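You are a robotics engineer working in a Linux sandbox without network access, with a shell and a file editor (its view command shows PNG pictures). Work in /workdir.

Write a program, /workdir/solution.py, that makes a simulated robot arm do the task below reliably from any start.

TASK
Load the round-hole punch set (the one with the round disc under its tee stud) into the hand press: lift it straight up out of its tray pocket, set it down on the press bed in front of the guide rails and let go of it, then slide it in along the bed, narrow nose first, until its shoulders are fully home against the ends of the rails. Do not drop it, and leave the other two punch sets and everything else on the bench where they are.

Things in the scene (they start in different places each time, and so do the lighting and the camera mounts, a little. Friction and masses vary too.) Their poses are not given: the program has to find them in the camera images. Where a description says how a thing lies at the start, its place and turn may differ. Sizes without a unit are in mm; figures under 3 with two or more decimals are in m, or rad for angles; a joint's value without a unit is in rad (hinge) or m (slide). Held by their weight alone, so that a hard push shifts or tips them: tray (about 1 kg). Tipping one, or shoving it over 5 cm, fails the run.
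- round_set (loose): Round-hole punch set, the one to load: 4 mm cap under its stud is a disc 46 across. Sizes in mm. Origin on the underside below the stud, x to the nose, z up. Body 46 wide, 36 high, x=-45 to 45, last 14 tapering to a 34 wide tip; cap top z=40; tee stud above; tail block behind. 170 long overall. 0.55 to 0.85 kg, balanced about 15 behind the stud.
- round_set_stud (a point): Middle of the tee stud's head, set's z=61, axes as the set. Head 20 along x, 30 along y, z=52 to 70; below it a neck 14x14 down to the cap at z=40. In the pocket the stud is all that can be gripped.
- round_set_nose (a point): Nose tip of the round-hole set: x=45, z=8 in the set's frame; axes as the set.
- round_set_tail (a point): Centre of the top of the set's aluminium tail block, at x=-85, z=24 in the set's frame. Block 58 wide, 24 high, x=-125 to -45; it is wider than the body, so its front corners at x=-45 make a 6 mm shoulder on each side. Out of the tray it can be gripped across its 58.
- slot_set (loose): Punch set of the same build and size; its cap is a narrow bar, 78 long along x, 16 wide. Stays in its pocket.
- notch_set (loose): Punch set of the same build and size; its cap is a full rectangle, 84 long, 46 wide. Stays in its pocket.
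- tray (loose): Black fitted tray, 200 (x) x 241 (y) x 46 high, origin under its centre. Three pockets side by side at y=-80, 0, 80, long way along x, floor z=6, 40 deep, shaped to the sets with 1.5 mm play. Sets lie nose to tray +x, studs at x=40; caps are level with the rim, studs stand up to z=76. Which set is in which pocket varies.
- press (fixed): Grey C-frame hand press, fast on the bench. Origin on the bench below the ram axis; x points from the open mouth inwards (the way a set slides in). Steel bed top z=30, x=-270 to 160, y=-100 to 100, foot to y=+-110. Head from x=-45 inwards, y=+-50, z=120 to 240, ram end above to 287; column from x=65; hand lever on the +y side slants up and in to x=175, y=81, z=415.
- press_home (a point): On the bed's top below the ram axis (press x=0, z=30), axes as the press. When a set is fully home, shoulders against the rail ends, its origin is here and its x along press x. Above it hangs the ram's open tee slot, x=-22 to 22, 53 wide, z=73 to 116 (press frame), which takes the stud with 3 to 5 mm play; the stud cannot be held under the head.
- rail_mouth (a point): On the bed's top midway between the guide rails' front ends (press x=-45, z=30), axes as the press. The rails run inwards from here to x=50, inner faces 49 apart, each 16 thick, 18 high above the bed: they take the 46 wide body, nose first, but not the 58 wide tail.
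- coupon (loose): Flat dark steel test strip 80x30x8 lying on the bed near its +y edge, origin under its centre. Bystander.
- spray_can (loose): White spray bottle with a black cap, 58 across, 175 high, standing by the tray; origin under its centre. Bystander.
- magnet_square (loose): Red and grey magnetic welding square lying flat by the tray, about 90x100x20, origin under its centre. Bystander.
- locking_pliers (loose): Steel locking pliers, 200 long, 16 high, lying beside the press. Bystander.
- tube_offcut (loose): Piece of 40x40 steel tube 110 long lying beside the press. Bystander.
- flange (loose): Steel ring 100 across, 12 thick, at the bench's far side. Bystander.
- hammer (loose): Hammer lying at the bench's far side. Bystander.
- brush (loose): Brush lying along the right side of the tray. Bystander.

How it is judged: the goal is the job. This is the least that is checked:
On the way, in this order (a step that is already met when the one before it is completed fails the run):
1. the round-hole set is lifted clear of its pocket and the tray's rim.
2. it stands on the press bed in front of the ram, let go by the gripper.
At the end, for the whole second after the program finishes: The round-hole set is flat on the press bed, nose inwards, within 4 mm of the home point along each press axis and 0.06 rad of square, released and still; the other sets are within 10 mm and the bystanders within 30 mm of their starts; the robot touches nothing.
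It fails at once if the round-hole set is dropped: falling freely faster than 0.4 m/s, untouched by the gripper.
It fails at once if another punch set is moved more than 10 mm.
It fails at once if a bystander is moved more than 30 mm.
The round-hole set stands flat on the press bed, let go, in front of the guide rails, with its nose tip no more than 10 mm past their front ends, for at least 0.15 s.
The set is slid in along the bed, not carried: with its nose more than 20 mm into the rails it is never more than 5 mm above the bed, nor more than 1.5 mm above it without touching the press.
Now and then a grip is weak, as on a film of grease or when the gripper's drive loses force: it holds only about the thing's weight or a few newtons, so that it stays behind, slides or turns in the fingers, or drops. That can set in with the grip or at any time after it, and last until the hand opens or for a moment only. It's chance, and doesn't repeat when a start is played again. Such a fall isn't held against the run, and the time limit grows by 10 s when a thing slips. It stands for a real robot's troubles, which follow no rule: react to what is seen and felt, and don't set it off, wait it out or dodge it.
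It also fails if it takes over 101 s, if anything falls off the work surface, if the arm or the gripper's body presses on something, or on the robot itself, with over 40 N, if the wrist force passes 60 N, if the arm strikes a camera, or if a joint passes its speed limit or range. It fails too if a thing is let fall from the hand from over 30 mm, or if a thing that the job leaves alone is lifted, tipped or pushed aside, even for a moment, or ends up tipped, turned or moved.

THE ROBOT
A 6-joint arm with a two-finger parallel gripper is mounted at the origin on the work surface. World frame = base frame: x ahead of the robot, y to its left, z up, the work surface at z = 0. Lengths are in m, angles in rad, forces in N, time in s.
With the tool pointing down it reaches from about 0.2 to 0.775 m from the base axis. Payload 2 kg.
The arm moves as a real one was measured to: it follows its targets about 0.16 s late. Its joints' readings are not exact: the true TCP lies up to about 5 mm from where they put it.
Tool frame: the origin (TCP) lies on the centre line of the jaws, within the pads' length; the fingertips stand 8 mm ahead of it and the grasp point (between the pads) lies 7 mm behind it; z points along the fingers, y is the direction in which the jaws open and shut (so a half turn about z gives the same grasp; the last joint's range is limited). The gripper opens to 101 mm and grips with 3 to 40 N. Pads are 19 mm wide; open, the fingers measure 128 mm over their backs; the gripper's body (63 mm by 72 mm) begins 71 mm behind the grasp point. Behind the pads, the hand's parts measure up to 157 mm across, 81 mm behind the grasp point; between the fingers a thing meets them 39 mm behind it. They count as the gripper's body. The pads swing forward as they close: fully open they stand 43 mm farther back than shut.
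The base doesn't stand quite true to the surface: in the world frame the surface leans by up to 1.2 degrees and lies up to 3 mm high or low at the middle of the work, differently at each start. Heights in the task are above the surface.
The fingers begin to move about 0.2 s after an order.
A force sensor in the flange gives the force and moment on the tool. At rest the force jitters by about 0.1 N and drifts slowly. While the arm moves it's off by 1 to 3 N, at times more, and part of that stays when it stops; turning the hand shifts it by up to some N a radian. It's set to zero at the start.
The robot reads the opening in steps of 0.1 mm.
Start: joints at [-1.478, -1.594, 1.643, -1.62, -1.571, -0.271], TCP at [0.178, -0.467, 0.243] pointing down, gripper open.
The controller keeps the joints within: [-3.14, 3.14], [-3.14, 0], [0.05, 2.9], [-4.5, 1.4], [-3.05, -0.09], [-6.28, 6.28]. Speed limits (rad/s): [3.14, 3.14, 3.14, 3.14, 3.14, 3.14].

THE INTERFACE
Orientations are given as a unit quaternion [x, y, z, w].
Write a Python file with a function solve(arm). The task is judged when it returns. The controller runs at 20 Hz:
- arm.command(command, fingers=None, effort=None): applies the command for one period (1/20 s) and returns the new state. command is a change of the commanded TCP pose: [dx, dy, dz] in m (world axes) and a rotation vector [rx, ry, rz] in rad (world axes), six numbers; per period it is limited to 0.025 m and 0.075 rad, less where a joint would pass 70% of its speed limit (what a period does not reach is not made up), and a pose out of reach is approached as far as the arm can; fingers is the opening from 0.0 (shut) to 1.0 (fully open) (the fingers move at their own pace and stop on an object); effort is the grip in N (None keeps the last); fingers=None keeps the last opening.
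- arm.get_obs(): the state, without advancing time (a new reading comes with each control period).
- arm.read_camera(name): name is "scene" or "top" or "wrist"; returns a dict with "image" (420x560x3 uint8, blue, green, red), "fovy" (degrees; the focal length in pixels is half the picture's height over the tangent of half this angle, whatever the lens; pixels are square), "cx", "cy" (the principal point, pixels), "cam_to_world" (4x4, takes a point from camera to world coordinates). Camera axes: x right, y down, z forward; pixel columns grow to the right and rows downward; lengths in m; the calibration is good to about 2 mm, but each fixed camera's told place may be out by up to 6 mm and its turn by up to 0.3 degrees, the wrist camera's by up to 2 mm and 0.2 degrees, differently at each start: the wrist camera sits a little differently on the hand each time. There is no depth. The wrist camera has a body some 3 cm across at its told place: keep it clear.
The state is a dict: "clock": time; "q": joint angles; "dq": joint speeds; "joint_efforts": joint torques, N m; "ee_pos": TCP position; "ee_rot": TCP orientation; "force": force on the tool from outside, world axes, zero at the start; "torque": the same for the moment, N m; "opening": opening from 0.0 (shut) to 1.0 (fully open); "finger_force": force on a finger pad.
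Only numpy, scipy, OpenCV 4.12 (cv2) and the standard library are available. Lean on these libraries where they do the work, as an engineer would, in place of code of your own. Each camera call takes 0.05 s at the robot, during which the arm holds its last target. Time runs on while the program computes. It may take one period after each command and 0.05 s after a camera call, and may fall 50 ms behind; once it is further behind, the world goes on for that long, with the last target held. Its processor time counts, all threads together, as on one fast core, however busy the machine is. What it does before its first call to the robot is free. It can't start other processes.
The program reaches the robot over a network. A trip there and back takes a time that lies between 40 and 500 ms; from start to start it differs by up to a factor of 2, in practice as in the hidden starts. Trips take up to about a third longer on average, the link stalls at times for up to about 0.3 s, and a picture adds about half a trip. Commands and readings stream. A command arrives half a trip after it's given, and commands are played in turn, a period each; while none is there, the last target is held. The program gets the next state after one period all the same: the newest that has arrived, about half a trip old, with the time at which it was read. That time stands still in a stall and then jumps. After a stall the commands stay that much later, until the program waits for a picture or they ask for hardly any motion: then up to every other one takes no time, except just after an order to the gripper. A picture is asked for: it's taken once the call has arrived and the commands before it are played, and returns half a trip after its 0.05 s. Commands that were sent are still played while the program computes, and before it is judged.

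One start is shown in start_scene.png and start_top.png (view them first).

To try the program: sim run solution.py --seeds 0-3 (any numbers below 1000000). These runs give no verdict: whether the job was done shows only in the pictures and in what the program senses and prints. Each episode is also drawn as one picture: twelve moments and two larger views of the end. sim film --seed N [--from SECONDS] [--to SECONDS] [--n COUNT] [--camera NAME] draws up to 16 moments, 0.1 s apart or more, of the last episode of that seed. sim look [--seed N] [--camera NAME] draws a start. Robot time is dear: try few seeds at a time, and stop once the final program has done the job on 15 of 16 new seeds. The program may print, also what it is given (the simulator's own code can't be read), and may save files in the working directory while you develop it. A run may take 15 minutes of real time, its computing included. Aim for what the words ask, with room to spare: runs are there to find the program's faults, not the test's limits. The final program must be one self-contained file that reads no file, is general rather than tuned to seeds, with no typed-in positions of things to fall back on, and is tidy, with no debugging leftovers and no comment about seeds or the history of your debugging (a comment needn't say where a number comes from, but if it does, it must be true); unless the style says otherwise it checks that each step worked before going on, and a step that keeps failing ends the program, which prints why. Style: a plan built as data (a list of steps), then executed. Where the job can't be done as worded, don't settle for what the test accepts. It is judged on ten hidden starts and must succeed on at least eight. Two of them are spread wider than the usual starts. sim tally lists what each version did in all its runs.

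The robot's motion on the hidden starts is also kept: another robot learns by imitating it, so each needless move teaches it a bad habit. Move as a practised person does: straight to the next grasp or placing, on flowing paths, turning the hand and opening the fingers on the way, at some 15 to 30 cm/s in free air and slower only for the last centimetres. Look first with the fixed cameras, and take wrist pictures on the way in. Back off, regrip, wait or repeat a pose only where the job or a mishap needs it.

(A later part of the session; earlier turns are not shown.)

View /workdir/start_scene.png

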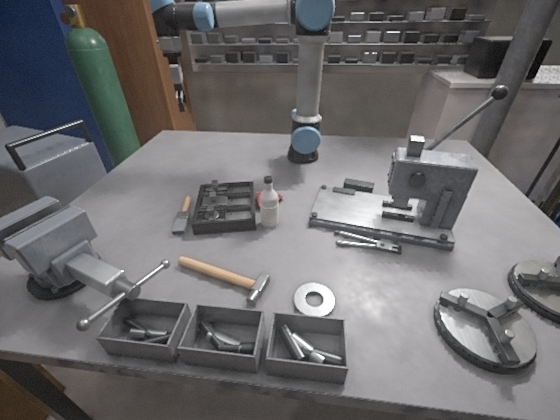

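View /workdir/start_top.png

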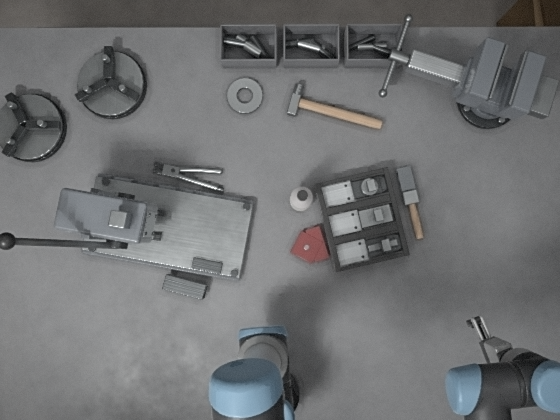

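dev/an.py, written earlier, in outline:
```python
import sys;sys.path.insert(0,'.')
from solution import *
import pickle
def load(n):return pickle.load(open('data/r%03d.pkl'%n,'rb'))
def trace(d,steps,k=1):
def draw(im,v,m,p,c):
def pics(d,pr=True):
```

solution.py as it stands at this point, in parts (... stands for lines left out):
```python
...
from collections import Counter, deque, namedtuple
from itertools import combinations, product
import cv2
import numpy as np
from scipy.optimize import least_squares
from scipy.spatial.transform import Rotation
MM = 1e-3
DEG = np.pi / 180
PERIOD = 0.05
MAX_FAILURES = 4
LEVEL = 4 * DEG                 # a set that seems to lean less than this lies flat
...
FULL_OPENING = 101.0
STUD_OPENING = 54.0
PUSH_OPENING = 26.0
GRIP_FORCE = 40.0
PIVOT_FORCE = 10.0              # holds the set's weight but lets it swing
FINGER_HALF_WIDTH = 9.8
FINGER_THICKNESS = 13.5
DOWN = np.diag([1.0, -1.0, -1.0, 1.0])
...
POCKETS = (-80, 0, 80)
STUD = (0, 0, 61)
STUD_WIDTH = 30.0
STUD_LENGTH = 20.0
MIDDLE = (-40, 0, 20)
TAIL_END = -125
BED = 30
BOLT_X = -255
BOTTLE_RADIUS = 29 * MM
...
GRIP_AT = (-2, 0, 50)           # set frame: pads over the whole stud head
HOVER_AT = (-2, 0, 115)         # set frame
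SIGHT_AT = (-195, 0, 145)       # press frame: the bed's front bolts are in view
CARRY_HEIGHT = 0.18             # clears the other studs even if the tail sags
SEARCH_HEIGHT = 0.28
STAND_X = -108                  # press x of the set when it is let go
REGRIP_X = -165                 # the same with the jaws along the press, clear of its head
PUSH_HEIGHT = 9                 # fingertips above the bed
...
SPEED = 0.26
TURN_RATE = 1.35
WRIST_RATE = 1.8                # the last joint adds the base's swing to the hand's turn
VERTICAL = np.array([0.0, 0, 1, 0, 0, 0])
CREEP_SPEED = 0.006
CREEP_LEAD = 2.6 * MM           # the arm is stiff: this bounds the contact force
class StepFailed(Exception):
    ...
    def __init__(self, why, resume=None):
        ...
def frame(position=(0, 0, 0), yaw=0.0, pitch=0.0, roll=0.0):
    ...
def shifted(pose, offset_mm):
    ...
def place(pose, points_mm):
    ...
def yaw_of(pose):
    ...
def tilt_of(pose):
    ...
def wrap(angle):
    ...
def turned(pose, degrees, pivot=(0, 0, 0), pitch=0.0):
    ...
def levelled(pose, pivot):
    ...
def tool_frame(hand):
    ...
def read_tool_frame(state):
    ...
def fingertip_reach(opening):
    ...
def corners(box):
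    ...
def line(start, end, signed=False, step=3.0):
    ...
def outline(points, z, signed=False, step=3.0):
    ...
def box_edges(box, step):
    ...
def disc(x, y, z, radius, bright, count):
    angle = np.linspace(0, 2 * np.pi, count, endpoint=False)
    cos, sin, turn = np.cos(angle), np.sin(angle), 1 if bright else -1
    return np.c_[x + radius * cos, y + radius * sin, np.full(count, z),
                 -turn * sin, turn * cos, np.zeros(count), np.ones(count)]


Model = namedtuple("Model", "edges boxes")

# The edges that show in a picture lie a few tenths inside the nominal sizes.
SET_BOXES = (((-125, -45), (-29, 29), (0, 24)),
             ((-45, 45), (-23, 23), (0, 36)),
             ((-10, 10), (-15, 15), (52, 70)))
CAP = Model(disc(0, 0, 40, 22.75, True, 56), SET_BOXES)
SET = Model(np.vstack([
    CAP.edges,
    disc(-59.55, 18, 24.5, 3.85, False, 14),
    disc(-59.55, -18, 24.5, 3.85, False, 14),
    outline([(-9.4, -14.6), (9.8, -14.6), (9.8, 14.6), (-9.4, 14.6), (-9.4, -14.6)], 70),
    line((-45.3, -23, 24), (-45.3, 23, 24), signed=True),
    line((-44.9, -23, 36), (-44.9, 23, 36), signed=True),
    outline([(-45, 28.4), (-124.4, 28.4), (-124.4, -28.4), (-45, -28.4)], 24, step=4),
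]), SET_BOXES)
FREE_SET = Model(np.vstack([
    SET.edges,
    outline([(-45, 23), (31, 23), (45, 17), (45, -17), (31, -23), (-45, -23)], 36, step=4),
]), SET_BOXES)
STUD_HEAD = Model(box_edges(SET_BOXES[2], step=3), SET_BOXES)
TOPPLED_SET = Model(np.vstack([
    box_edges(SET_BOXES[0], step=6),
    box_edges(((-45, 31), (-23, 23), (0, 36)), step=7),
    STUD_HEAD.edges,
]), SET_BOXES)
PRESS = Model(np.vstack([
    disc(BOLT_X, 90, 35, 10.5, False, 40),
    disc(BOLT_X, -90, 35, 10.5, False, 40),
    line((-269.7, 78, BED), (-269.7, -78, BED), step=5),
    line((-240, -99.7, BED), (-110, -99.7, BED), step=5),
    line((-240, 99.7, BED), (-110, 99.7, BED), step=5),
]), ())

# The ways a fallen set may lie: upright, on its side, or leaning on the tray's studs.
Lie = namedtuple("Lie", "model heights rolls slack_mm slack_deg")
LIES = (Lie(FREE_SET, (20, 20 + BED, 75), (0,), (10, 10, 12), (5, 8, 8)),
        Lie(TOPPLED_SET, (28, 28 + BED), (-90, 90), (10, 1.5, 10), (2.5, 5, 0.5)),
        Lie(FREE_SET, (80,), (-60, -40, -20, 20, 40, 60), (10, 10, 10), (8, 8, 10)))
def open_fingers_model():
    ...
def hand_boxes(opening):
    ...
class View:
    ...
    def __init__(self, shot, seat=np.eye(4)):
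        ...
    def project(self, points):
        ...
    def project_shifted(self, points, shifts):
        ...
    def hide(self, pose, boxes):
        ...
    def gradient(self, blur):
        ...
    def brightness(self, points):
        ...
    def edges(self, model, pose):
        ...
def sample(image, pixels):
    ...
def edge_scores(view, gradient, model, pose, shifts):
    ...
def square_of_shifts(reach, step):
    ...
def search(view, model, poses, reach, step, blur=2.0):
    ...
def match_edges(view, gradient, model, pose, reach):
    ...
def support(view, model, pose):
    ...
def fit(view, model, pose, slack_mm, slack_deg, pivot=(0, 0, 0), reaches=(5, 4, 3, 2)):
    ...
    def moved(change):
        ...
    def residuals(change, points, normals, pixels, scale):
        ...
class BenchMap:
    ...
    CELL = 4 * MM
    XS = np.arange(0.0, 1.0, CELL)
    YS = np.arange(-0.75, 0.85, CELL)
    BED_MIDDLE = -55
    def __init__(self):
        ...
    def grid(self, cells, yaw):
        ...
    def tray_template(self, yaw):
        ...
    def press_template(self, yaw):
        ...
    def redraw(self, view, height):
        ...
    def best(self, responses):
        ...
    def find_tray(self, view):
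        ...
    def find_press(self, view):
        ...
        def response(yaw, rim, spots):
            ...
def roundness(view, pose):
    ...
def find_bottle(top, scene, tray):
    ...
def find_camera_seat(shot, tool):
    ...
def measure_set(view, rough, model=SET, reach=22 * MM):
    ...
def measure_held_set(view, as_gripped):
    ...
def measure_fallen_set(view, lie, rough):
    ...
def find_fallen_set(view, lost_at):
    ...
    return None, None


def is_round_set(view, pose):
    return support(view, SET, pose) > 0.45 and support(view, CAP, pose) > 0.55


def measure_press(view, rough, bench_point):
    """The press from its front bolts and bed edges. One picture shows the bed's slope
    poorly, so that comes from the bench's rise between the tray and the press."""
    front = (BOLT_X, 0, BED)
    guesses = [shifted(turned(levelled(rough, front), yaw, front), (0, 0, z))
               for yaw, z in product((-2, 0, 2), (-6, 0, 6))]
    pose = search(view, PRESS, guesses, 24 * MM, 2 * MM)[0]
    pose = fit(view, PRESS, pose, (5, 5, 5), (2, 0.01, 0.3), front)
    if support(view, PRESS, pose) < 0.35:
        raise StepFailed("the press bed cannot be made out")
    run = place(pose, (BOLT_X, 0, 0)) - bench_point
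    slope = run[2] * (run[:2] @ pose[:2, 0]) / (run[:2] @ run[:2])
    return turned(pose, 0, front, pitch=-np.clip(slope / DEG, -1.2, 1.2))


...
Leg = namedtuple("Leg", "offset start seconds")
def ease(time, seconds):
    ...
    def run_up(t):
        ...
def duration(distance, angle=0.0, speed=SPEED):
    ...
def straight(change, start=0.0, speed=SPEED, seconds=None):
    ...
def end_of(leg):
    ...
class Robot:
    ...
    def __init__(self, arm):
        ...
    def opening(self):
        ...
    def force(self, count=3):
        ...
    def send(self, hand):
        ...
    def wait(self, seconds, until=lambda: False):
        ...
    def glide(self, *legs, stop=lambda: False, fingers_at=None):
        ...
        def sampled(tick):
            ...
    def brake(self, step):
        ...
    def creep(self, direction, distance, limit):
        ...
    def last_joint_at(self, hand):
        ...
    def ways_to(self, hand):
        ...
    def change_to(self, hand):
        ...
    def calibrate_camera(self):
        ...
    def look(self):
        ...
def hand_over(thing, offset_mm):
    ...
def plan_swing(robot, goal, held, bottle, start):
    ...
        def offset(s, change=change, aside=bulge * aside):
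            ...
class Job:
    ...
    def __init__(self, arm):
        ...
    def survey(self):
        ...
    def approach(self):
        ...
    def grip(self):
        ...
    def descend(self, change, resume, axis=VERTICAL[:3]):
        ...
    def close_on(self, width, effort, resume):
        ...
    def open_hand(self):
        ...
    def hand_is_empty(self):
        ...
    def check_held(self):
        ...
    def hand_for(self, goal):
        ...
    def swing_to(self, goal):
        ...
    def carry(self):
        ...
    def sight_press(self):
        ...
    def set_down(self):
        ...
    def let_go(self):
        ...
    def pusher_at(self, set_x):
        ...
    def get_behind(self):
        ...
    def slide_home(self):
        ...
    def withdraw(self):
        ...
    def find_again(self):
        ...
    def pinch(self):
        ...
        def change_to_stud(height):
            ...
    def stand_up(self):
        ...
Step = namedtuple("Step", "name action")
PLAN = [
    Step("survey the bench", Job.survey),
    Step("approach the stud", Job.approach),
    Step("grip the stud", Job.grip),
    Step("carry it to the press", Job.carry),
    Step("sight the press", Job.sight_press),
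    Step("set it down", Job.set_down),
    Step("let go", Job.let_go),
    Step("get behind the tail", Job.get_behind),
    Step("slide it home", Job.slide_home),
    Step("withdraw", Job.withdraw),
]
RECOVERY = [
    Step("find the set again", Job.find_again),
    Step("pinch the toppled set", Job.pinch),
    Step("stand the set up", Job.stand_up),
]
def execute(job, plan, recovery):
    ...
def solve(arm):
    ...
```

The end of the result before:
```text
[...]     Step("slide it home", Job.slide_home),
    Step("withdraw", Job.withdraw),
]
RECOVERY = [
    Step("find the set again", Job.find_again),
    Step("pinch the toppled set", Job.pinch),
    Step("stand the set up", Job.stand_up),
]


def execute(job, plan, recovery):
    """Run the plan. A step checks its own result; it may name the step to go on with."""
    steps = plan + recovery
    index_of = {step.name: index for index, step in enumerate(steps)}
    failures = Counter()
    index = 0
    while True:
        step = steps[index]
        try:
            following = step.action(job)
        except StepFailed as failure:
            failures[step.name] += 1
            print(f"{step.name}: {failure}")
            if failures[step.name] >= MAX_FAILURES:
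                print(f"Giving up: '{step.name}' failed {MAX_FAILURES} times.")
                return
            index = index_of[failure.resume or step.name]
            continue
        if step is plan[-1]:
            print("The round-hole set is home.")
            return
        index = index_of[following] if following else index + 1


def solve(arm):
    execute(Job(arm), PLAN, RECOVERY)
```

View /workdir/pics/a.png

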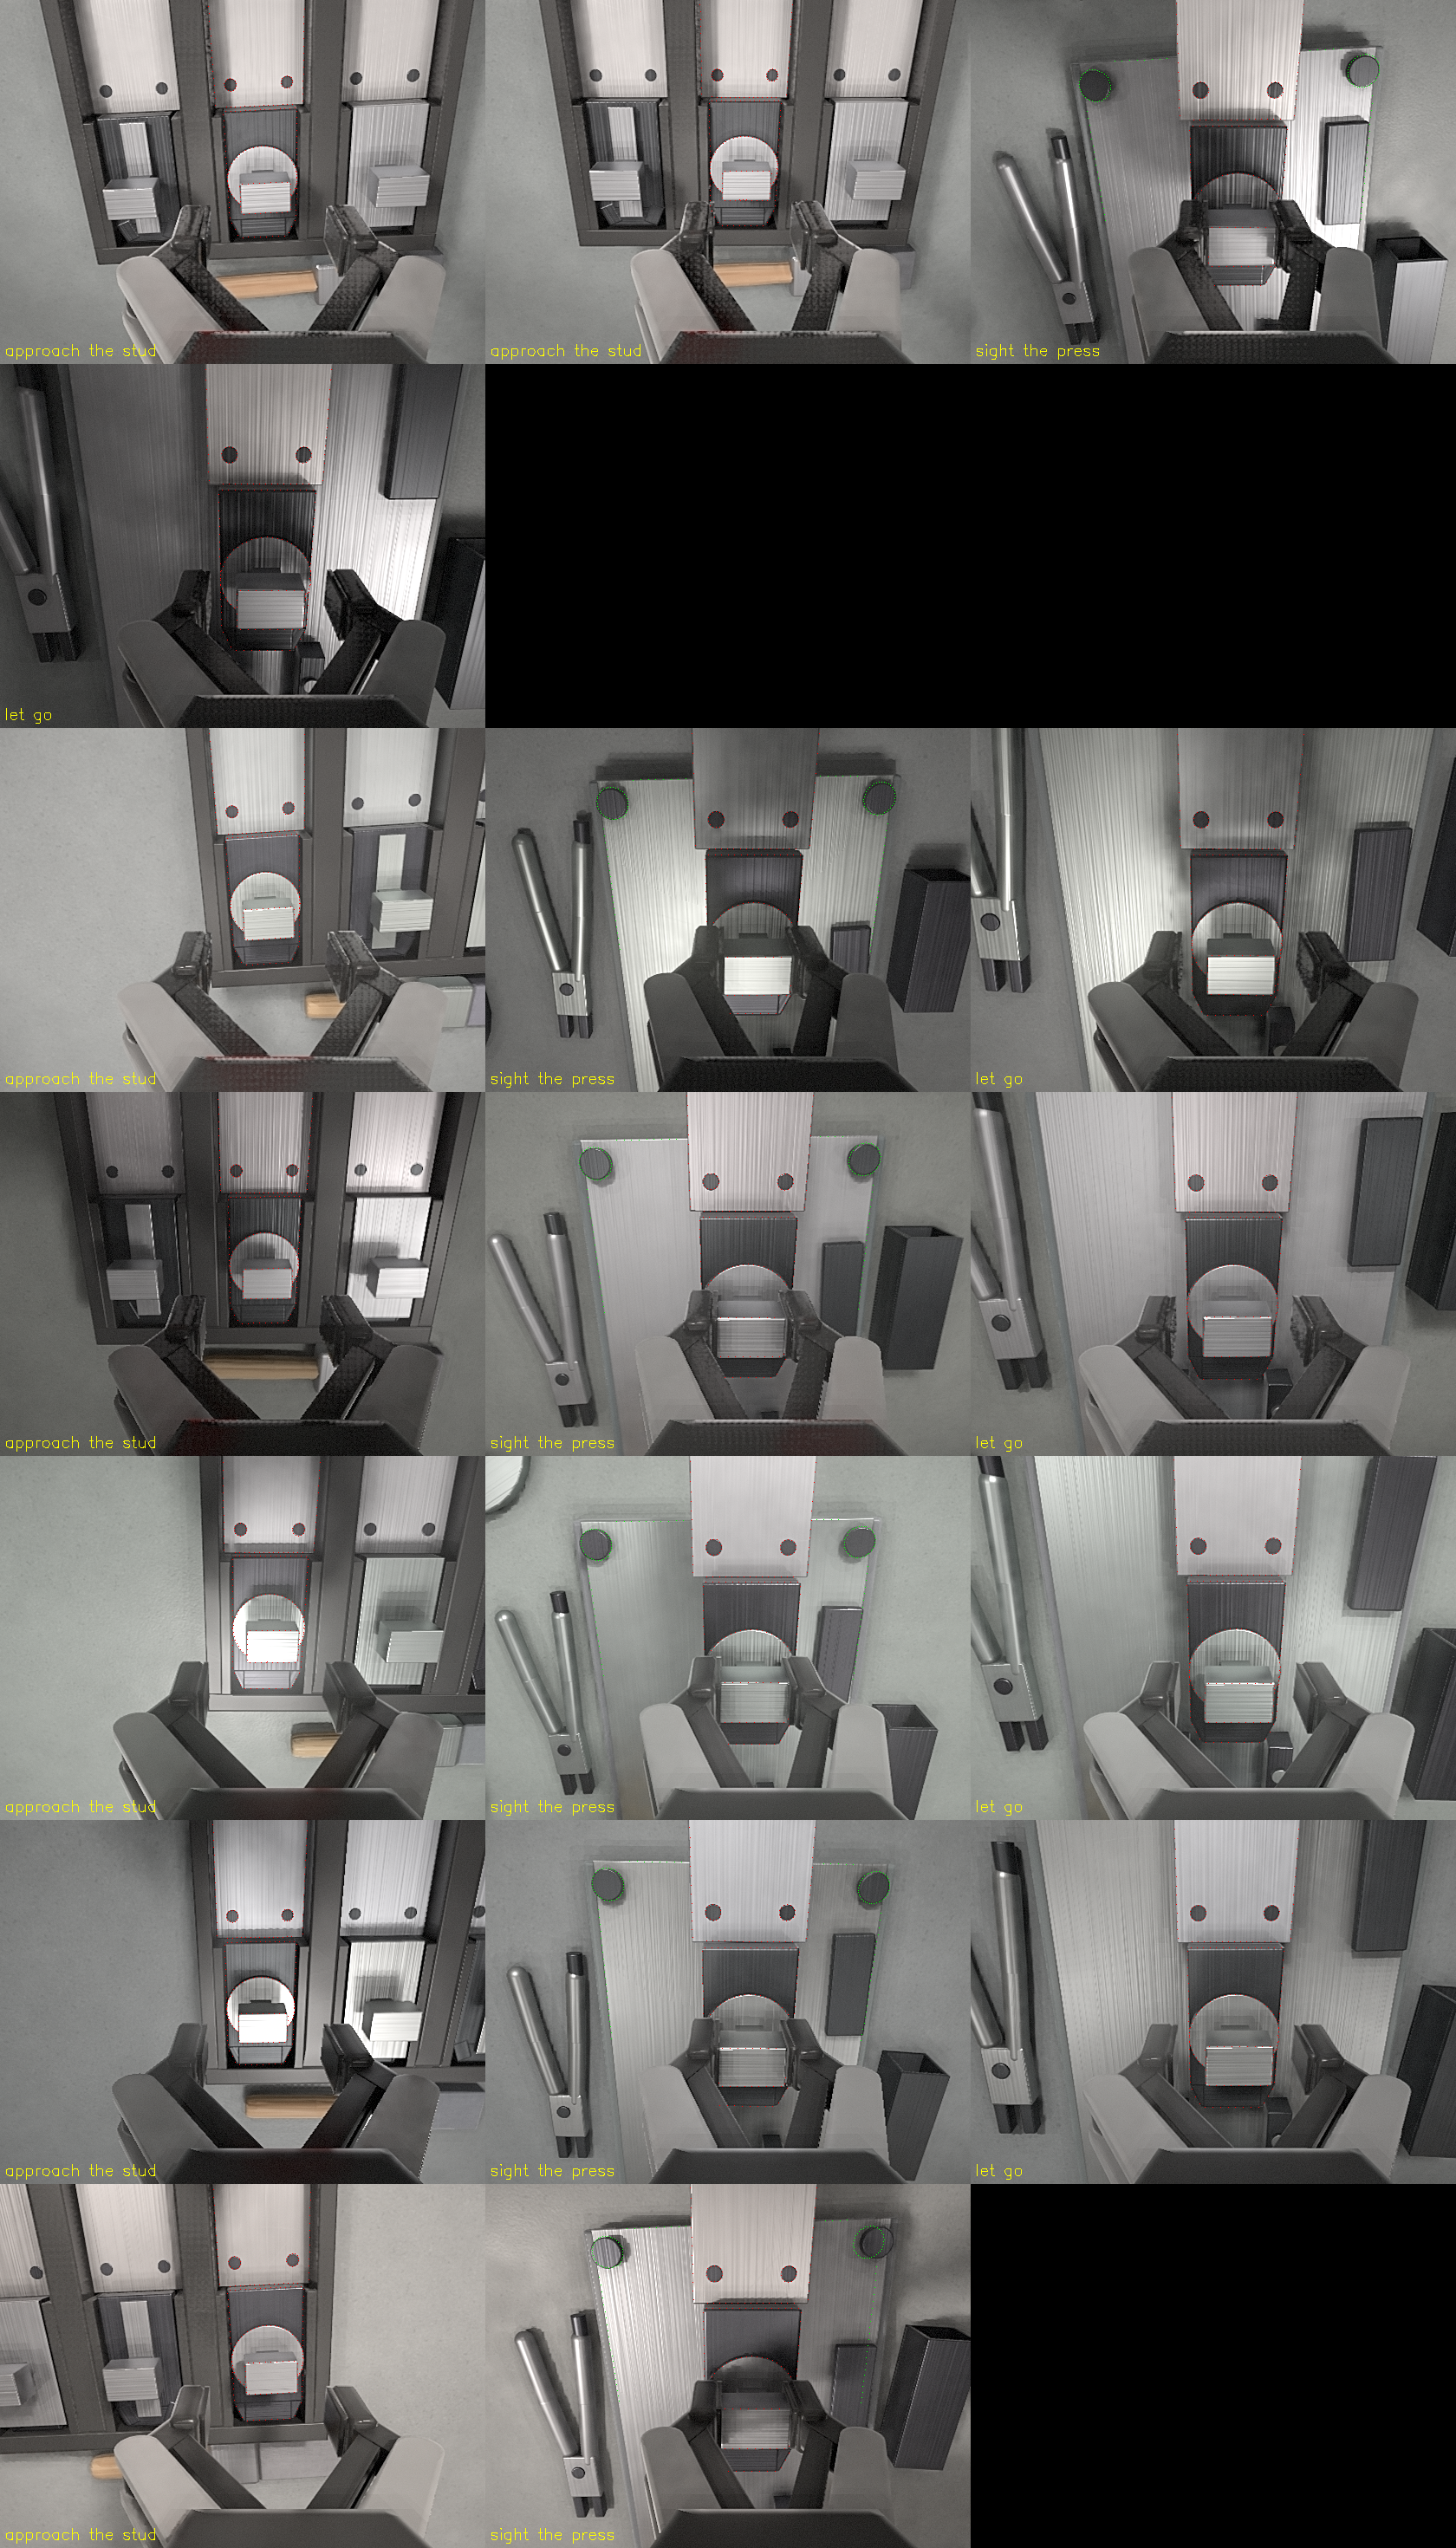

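```bash
cd /workdir; python3 -c "
import sys;sys.path.insert(0,'dev')
from an import *
o=[]
for n in (21,19,16,0):
  p=pics(load(n),False)[-1 if n==21 else -2]
  o+=[cv2.resize(np.hstack([p[30:210,100:190],p[30:210,400:490]]),None,fx=4.5,fy=4.5,interpolation=cv2.INTER_CUBIC)]
cv2.imwrite('pics/a.png',np.vstack([np.hstack(o[:2]),np.hstack(o[2:])]))
trace(load(21),['set'],2)
"
```

View /workdir/pics/a.png

```text
set it d 10.71 [359.1 174.2 145. ] 268 [-0.5 -0.3 -0.3] [ 0.7 -0.6 -5.4] op 29.1 ff 36.8 q6 -4.57
set it d 10.82 [359.1 175.8 145. ] 268 [-0.4 -1.8 -0.4] [ 0.7 -0.7 -5.1] op 29.1 ff 36.8 q6 -4.57
set it d 10.92 [359.1 181.3 145. ] 268 [-0.4 -7.3 -0.4] [ 0.6 -0.5 -5.2] op 29.1 ff 36.8 q6 -4.57
set it d 11.00 [359.1 191.7 144.2] 268 [ -0.3 -17.5   0.4] [-0.1 -1.  -5. ] op 29.1 ff 36.8 q6 -4.57
set it d 11.12 [359.1 206.1 141.3] 268 [ -0.3 -29.8   3.3] [ 0.5 -1.5 -5.3] op 29.1 ff 36.8 q6 -4.56
set it d 11.21 [359.  221.9 135.7] 269 [ -0.2 -41.3   8.8] [ 0.5 -1.1 -5.6] op 29.1 ff 36.8 q6 -4.55
set it d 11.31 [359.  236.2 127.4] 269 [ -0.1 -46.8  16.4] [ 1.  -1.5 -5.9] op 29.1 ff 36.8 q6 -4.53
set it d 11.40 [359.  246.6 117. ] 269 [ -0.  -45.7  24.7] [ 0.3 -0.6 -5.3] op 29.1 ff 36.8 q6 -4.50
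set it d 11.50 [359.  252.2 105.9] 269 [  0.1 -36.7  31.2] [-0.7 -0.1 -6. ] op 29.1 ff 36.8 q6 -4.47
set it d 11.61 [359.  253.8  95.5] 269 [  0.1 -23.   33.7] [ 0.4  1.  -4.9] op 29.1 ff 36.8 q6 -4.44
set it d 11.70 [359.  253.9  87.2] 269 [ -0.1 -12.7  33.3] [ 1.5  0.3 -5.7] op 29.1 ff 36.8 q6 -4.42
set it d 11.82 [359.  253.9  81.6] 269 [-0.2 -4.5 26.6] [ 0.6  0.3 -4.5] op 29.1 ff 36.8 q6 -4.40
set it d 11.89 [359.  253.9  78.8] 269 [-0.3 -2.  21.7] [ 0.4 -0.3 -6.1] op 29.1 ff 36.8 q6 -4.39
set it d 12.01 [359.  253.9  78. ] 269 [-0.4 -0.6 12.1] [ 0.9  0.3 -5.7] op 29.1 ff 36.8 q6 -4.39
set it d 12.12 [359.  253.9  77.9] 269 [-0.2 -0.2  5.6] [ 1.3 -3.3 22.1] op 29.2 ff 40.3 q6 -4.39
```

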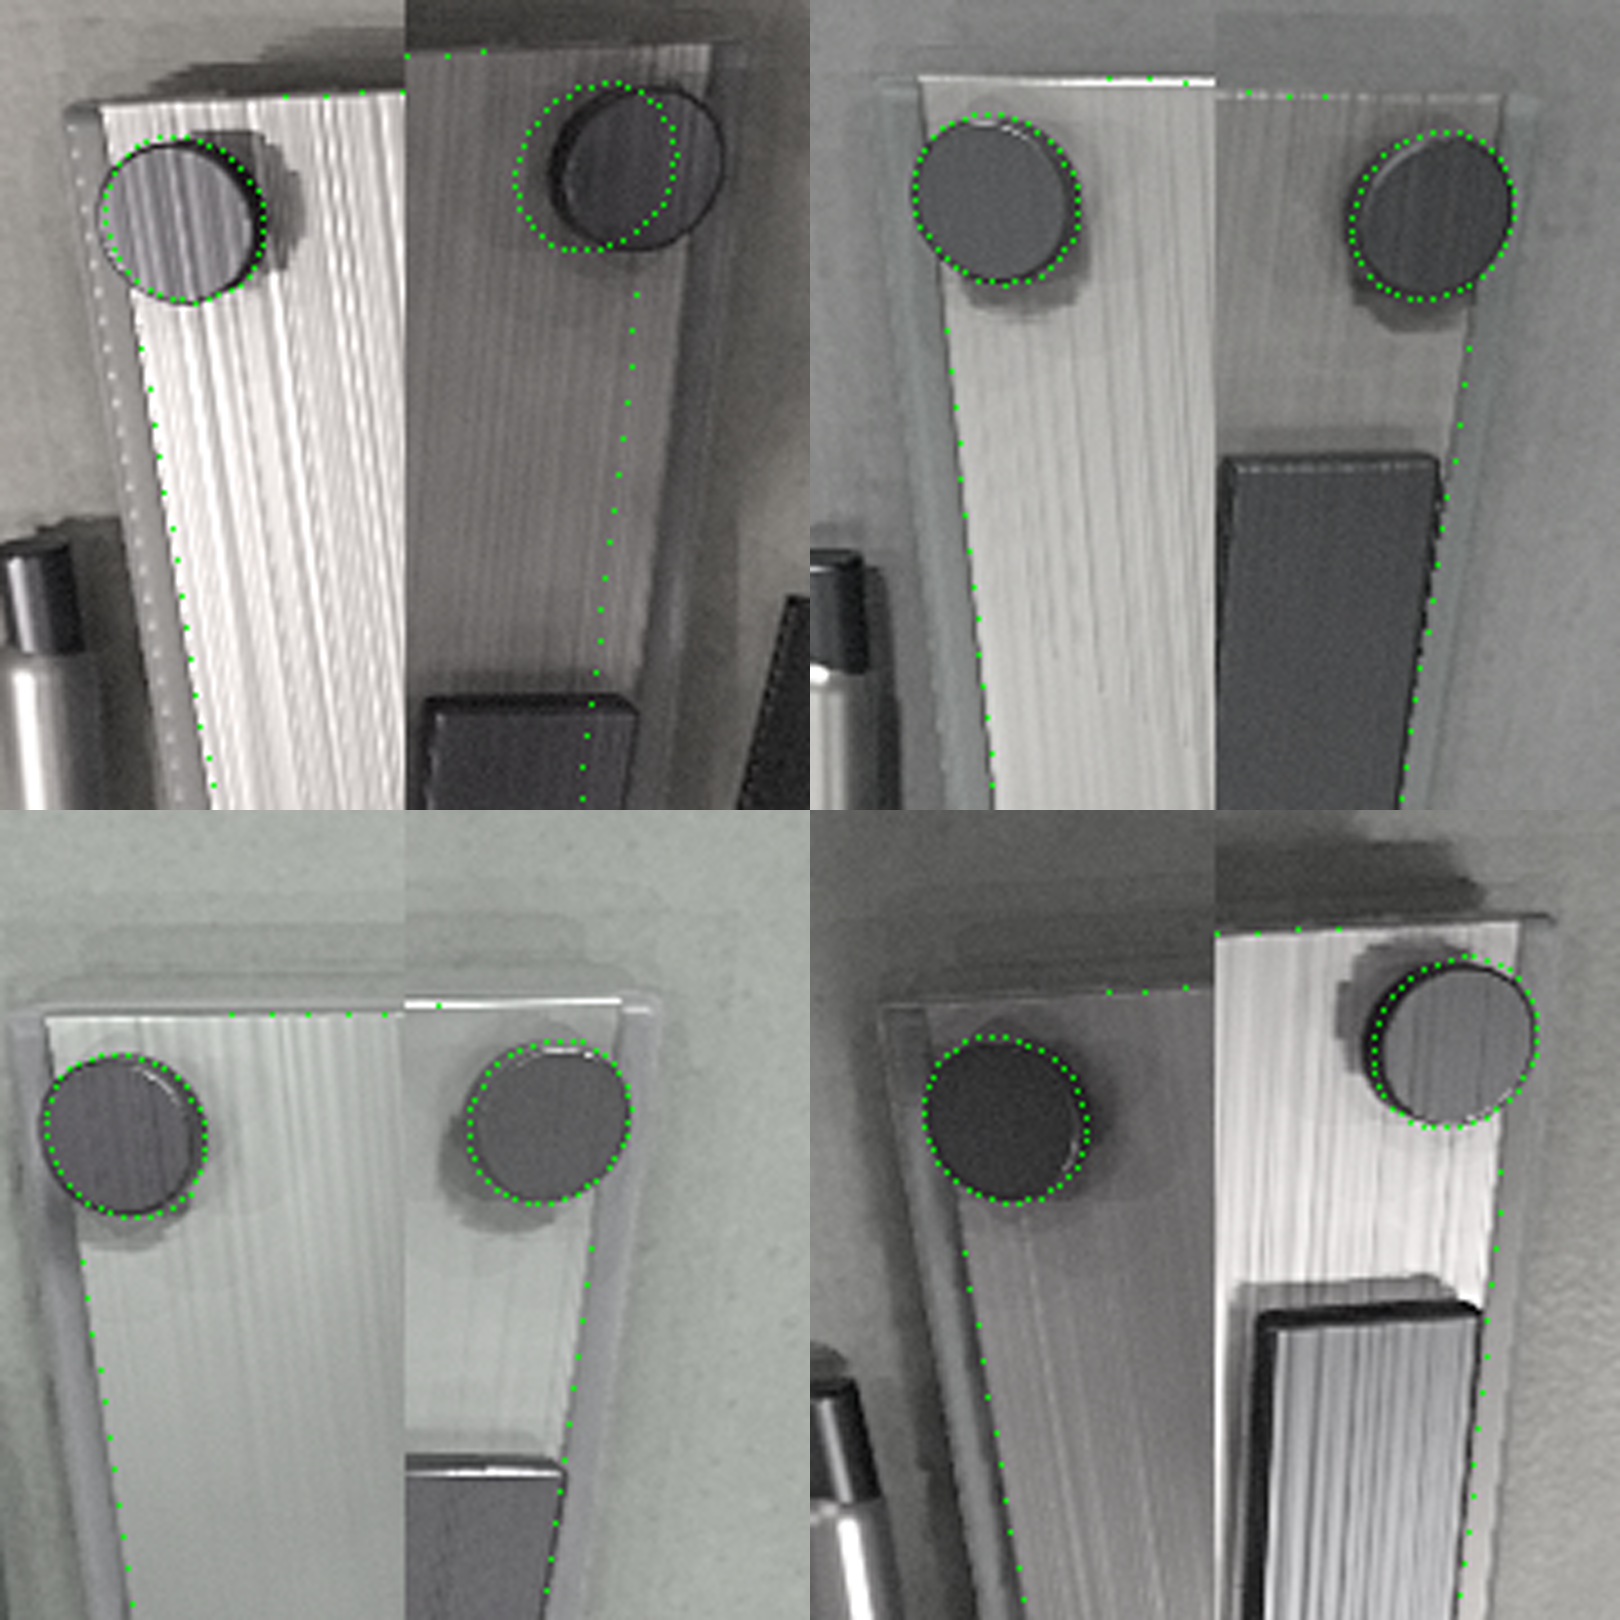

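```bash
cd /workdir; python3 - <<'E'
s=open('solution.py').read()
def rep(a,b):
    global s
    assert s.count(a)==1,(a,s.count(a));s=s.replace(a,b)
rep('''Model = namedtuple(''','''def bolt(y):
    """A bolt head seen from over the bed's middle: its foot shows inwards, its top outwards."""
    edges = disc(BOLT_X, y, BED + 6, 10.2, False, 40)
    edges[abs(edges[:, 1]) < abs(y), 2] = BED + 1
    return edges


Model = namedtuple(''')
rep('''PRESS = Model(np.vstack([
    disc(BOLT_X, 90, 35, 10.5, False, 40),
    disc(BOLT_X, -90, 35, 10.5, False, 40),
''','''BOLTS = [Model(bolt(y), ()) for y in (90, -90)]
PRESS = Model(np.vstack([
    *(model.edges for model in BOLTS),
''')
a=s.index('    guesses = [shifted(turned(levelled(rough, front)');b=s.index('    if support(view, PRESS, pose) < 0.35')
s=s[:a]+'''    guesses = [shifted(turned(levelled(rough, front), yaw, front), (0, 0, z))
               for yaw, z in product((-2.5, 0, 2.5), (-8, 0, 8))]
    near = search(view, PRESS, guesses, 27 * MM, 3 * MM, blur=3.0)[0]
    near = fit(view, PRESS, near, (5, 5, 5), (2, 0.01, 0.01), front, (7, 4))
    guesses = [shifted(near, (0, 0, z - near[2, 3] / MM)) for z in range(-15, 16, 2)]
    poses = [fit(view, PRESS, pose, (3, 3, 3), (1, 0.01, 0.3), front, (3, 2))
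             for pose in search(view, PRESS, guesses, 8 * MM, MM, blur=1.3)[:3]]
    pose = max(poses, key=lambda pose: support(view, PRESS, pose))
'''+s[b:]
open('solution.py','w').write(s)
E
cat > dev/stress.py <<'E'
import sys;sys.path.insert(0,'dev')
from an import *
import time
rng=np.random.default_rng(0)
for n in map(int,sys.argv[1:]):
    d=load(n);E=[e for e in d['ev'] if e[0][:4]=='sigh'];A=d['ev'][1]
    def V(e):
        st,nn,c,o=d['pics'][e[2]-1];v=View(c,d['seat']);tool=c['cam_to_world']@np.linalg.inv(d['cam']);v.hide(tool,hand_boxes(o['opening']*101));return v,tool
    name,t,k,pre,post=E[-1];v,tool=V(E[-1]);v.hide(tool@post['held'],SET_BOXES);t0=time.time()
    P=measure_press(v,pre['press'],pre['bench_point']);dt=time.time()-t0;err=[]
    for i in range(12):
        r=levelled(P,(BOLT_X,0,0));r[2,3]=0;r=shifted(turned(r,rng.uniform(-3,3),(BOLT_X,0,0)),[*rng.uniform(-20,20,2),0])
        err.append(sh(np.linalg.inv(P)@measure_press(v,r,pre['bench_point']))[:4])
    va,_=V(A);S=measure_set(va,A[3]['set']);e2=[]
    for i in range(12):
        r=levelled(S,STUD);r[2,3]=.006;r=shifted(turned(r,rng.uniform(-5,5)),[*rng.uniform(-18,18,2),0]);e2.append(sh(np.linalg.inv(S)@measure_set(va,r))[:4])
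    L=[e for e in d['ev'] if e[0][:4]=='let '];Sl=[o for st,h,o in d['log'] if st[:4]=='slid']
    print(n,'z %.1f sup %.2f %.2f %.2f'%(P[2,3]*1e3,support(v,PRESS,P),*[support(v,b,P) for b in BOLTS]),'%.2fs'%dt,'press err',abs(np.array(err)).max(0),'set err',abs(np.array(e2)).max(0),
      *(('set on press',sh(np.linalg.inv(P)@L[-1][4]['set'])[1:4],'stop',((np.linalg.inv(P)@np.r_[Sl[-1]['ee_pos'],1])[:1]*1e3+134.8)) if L else ()))
E
python3 dev/stress.py 0 2 3 4 5 6 7 8 13 15 16 19 21
```

```text
0 z 10.3 sup 0.91 0.95 0.93 0.11s press err [0.  0.1 0.3 0. ] set err [0.  0.  0.1 0. ] set on press [-0.6 29.3  0.1] stop [-0.3]
2 z 7.2 sup 0.81 0.78 0.80 0.09s press err [0.  0.3 0.4 0.1] set err [0.  0.  0.1 0. ] set on press [ 0.2 29.6  0.1] stop [0.7]
3 z -0.9 sup 0.95 0.93 0.95 0.07s press err [0.  0.  0.1 0. ] set err [0.  0.  0.1 0. ] set on press [ 0.1 32.  -0.1] stop [-0.2]
4 z 2.7 sup 0.95 0.88 1.00 0.07s press err [0.  0.  0.1 0. ] set err [0.  0.1 0.1 0. ] set on press [-0.  31.3  0.1] stop [-0.7]
5 z 8.9 sup 0.85 0.78 0.88 0.07s press err [0. 0. 0. 0.] set err [0.  0.  0.1 0. ] set on press [-0.8 29.5  0.1] stop [0.1]
6 z 9.4 sup 0.93 0.93 1.00 0.09s press err [0.  0.  0.1 0. ] set err [0.  0.  0.1 0. ] set on press [-0.4 28.3 -0.3] stop [-0.5]
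7 z 8.5 sup 0.98 1.00 0.93 0.06s press err [0. 0. 0. 0.] set err [0.  0.  0.1 0. ] set on press [ 0.1 31.   0.2] stop [-0.4]
8 z 0.4 sup 0.88 0.88 0.93 0.06s press err [0.  0.  0.1 0. ] set err [0.  0.  0.1 0. ] set on press [-0.6 29.7  0.2] stop [0.5]
13 z 4.3 sup 0.90 0.85 0.93 0.06s press err [0.  0.1 0.  0. ] set err [0.  0.  0.1 0. ] set on press [-0.2 30.6 -0.1] stop [0.8]
15 z 8.1 sup 0.98 0.95 1.00 0.06s press err [0. 0. 0. 0.] set err [0.  0.  0.1 0. ] set on press [-0.1 30.   0.2] stop [-0.7]
16 z 3.3 sup 0.86 0.78 0.88 0.07s press err [0.  0.  0.1 0. ] set err [0.  0.  0.1 0. ] set on press [-0.3 29.7  0.1] stop [-0.2]
19 z 4.7 sup 0.87 0.78 0.88 0.07s press err [0.  0.1 0.1 0. ] set err [0. 0. 0. 0.] set on press [ 0.3 30.3 -0.1] stop [0.8]
21 z 4.6 sup 0.92 1.00 0.75 0.06s press err [0.  0.  0.1 0. ] set err [0.  0.  0.4 0. ]
```

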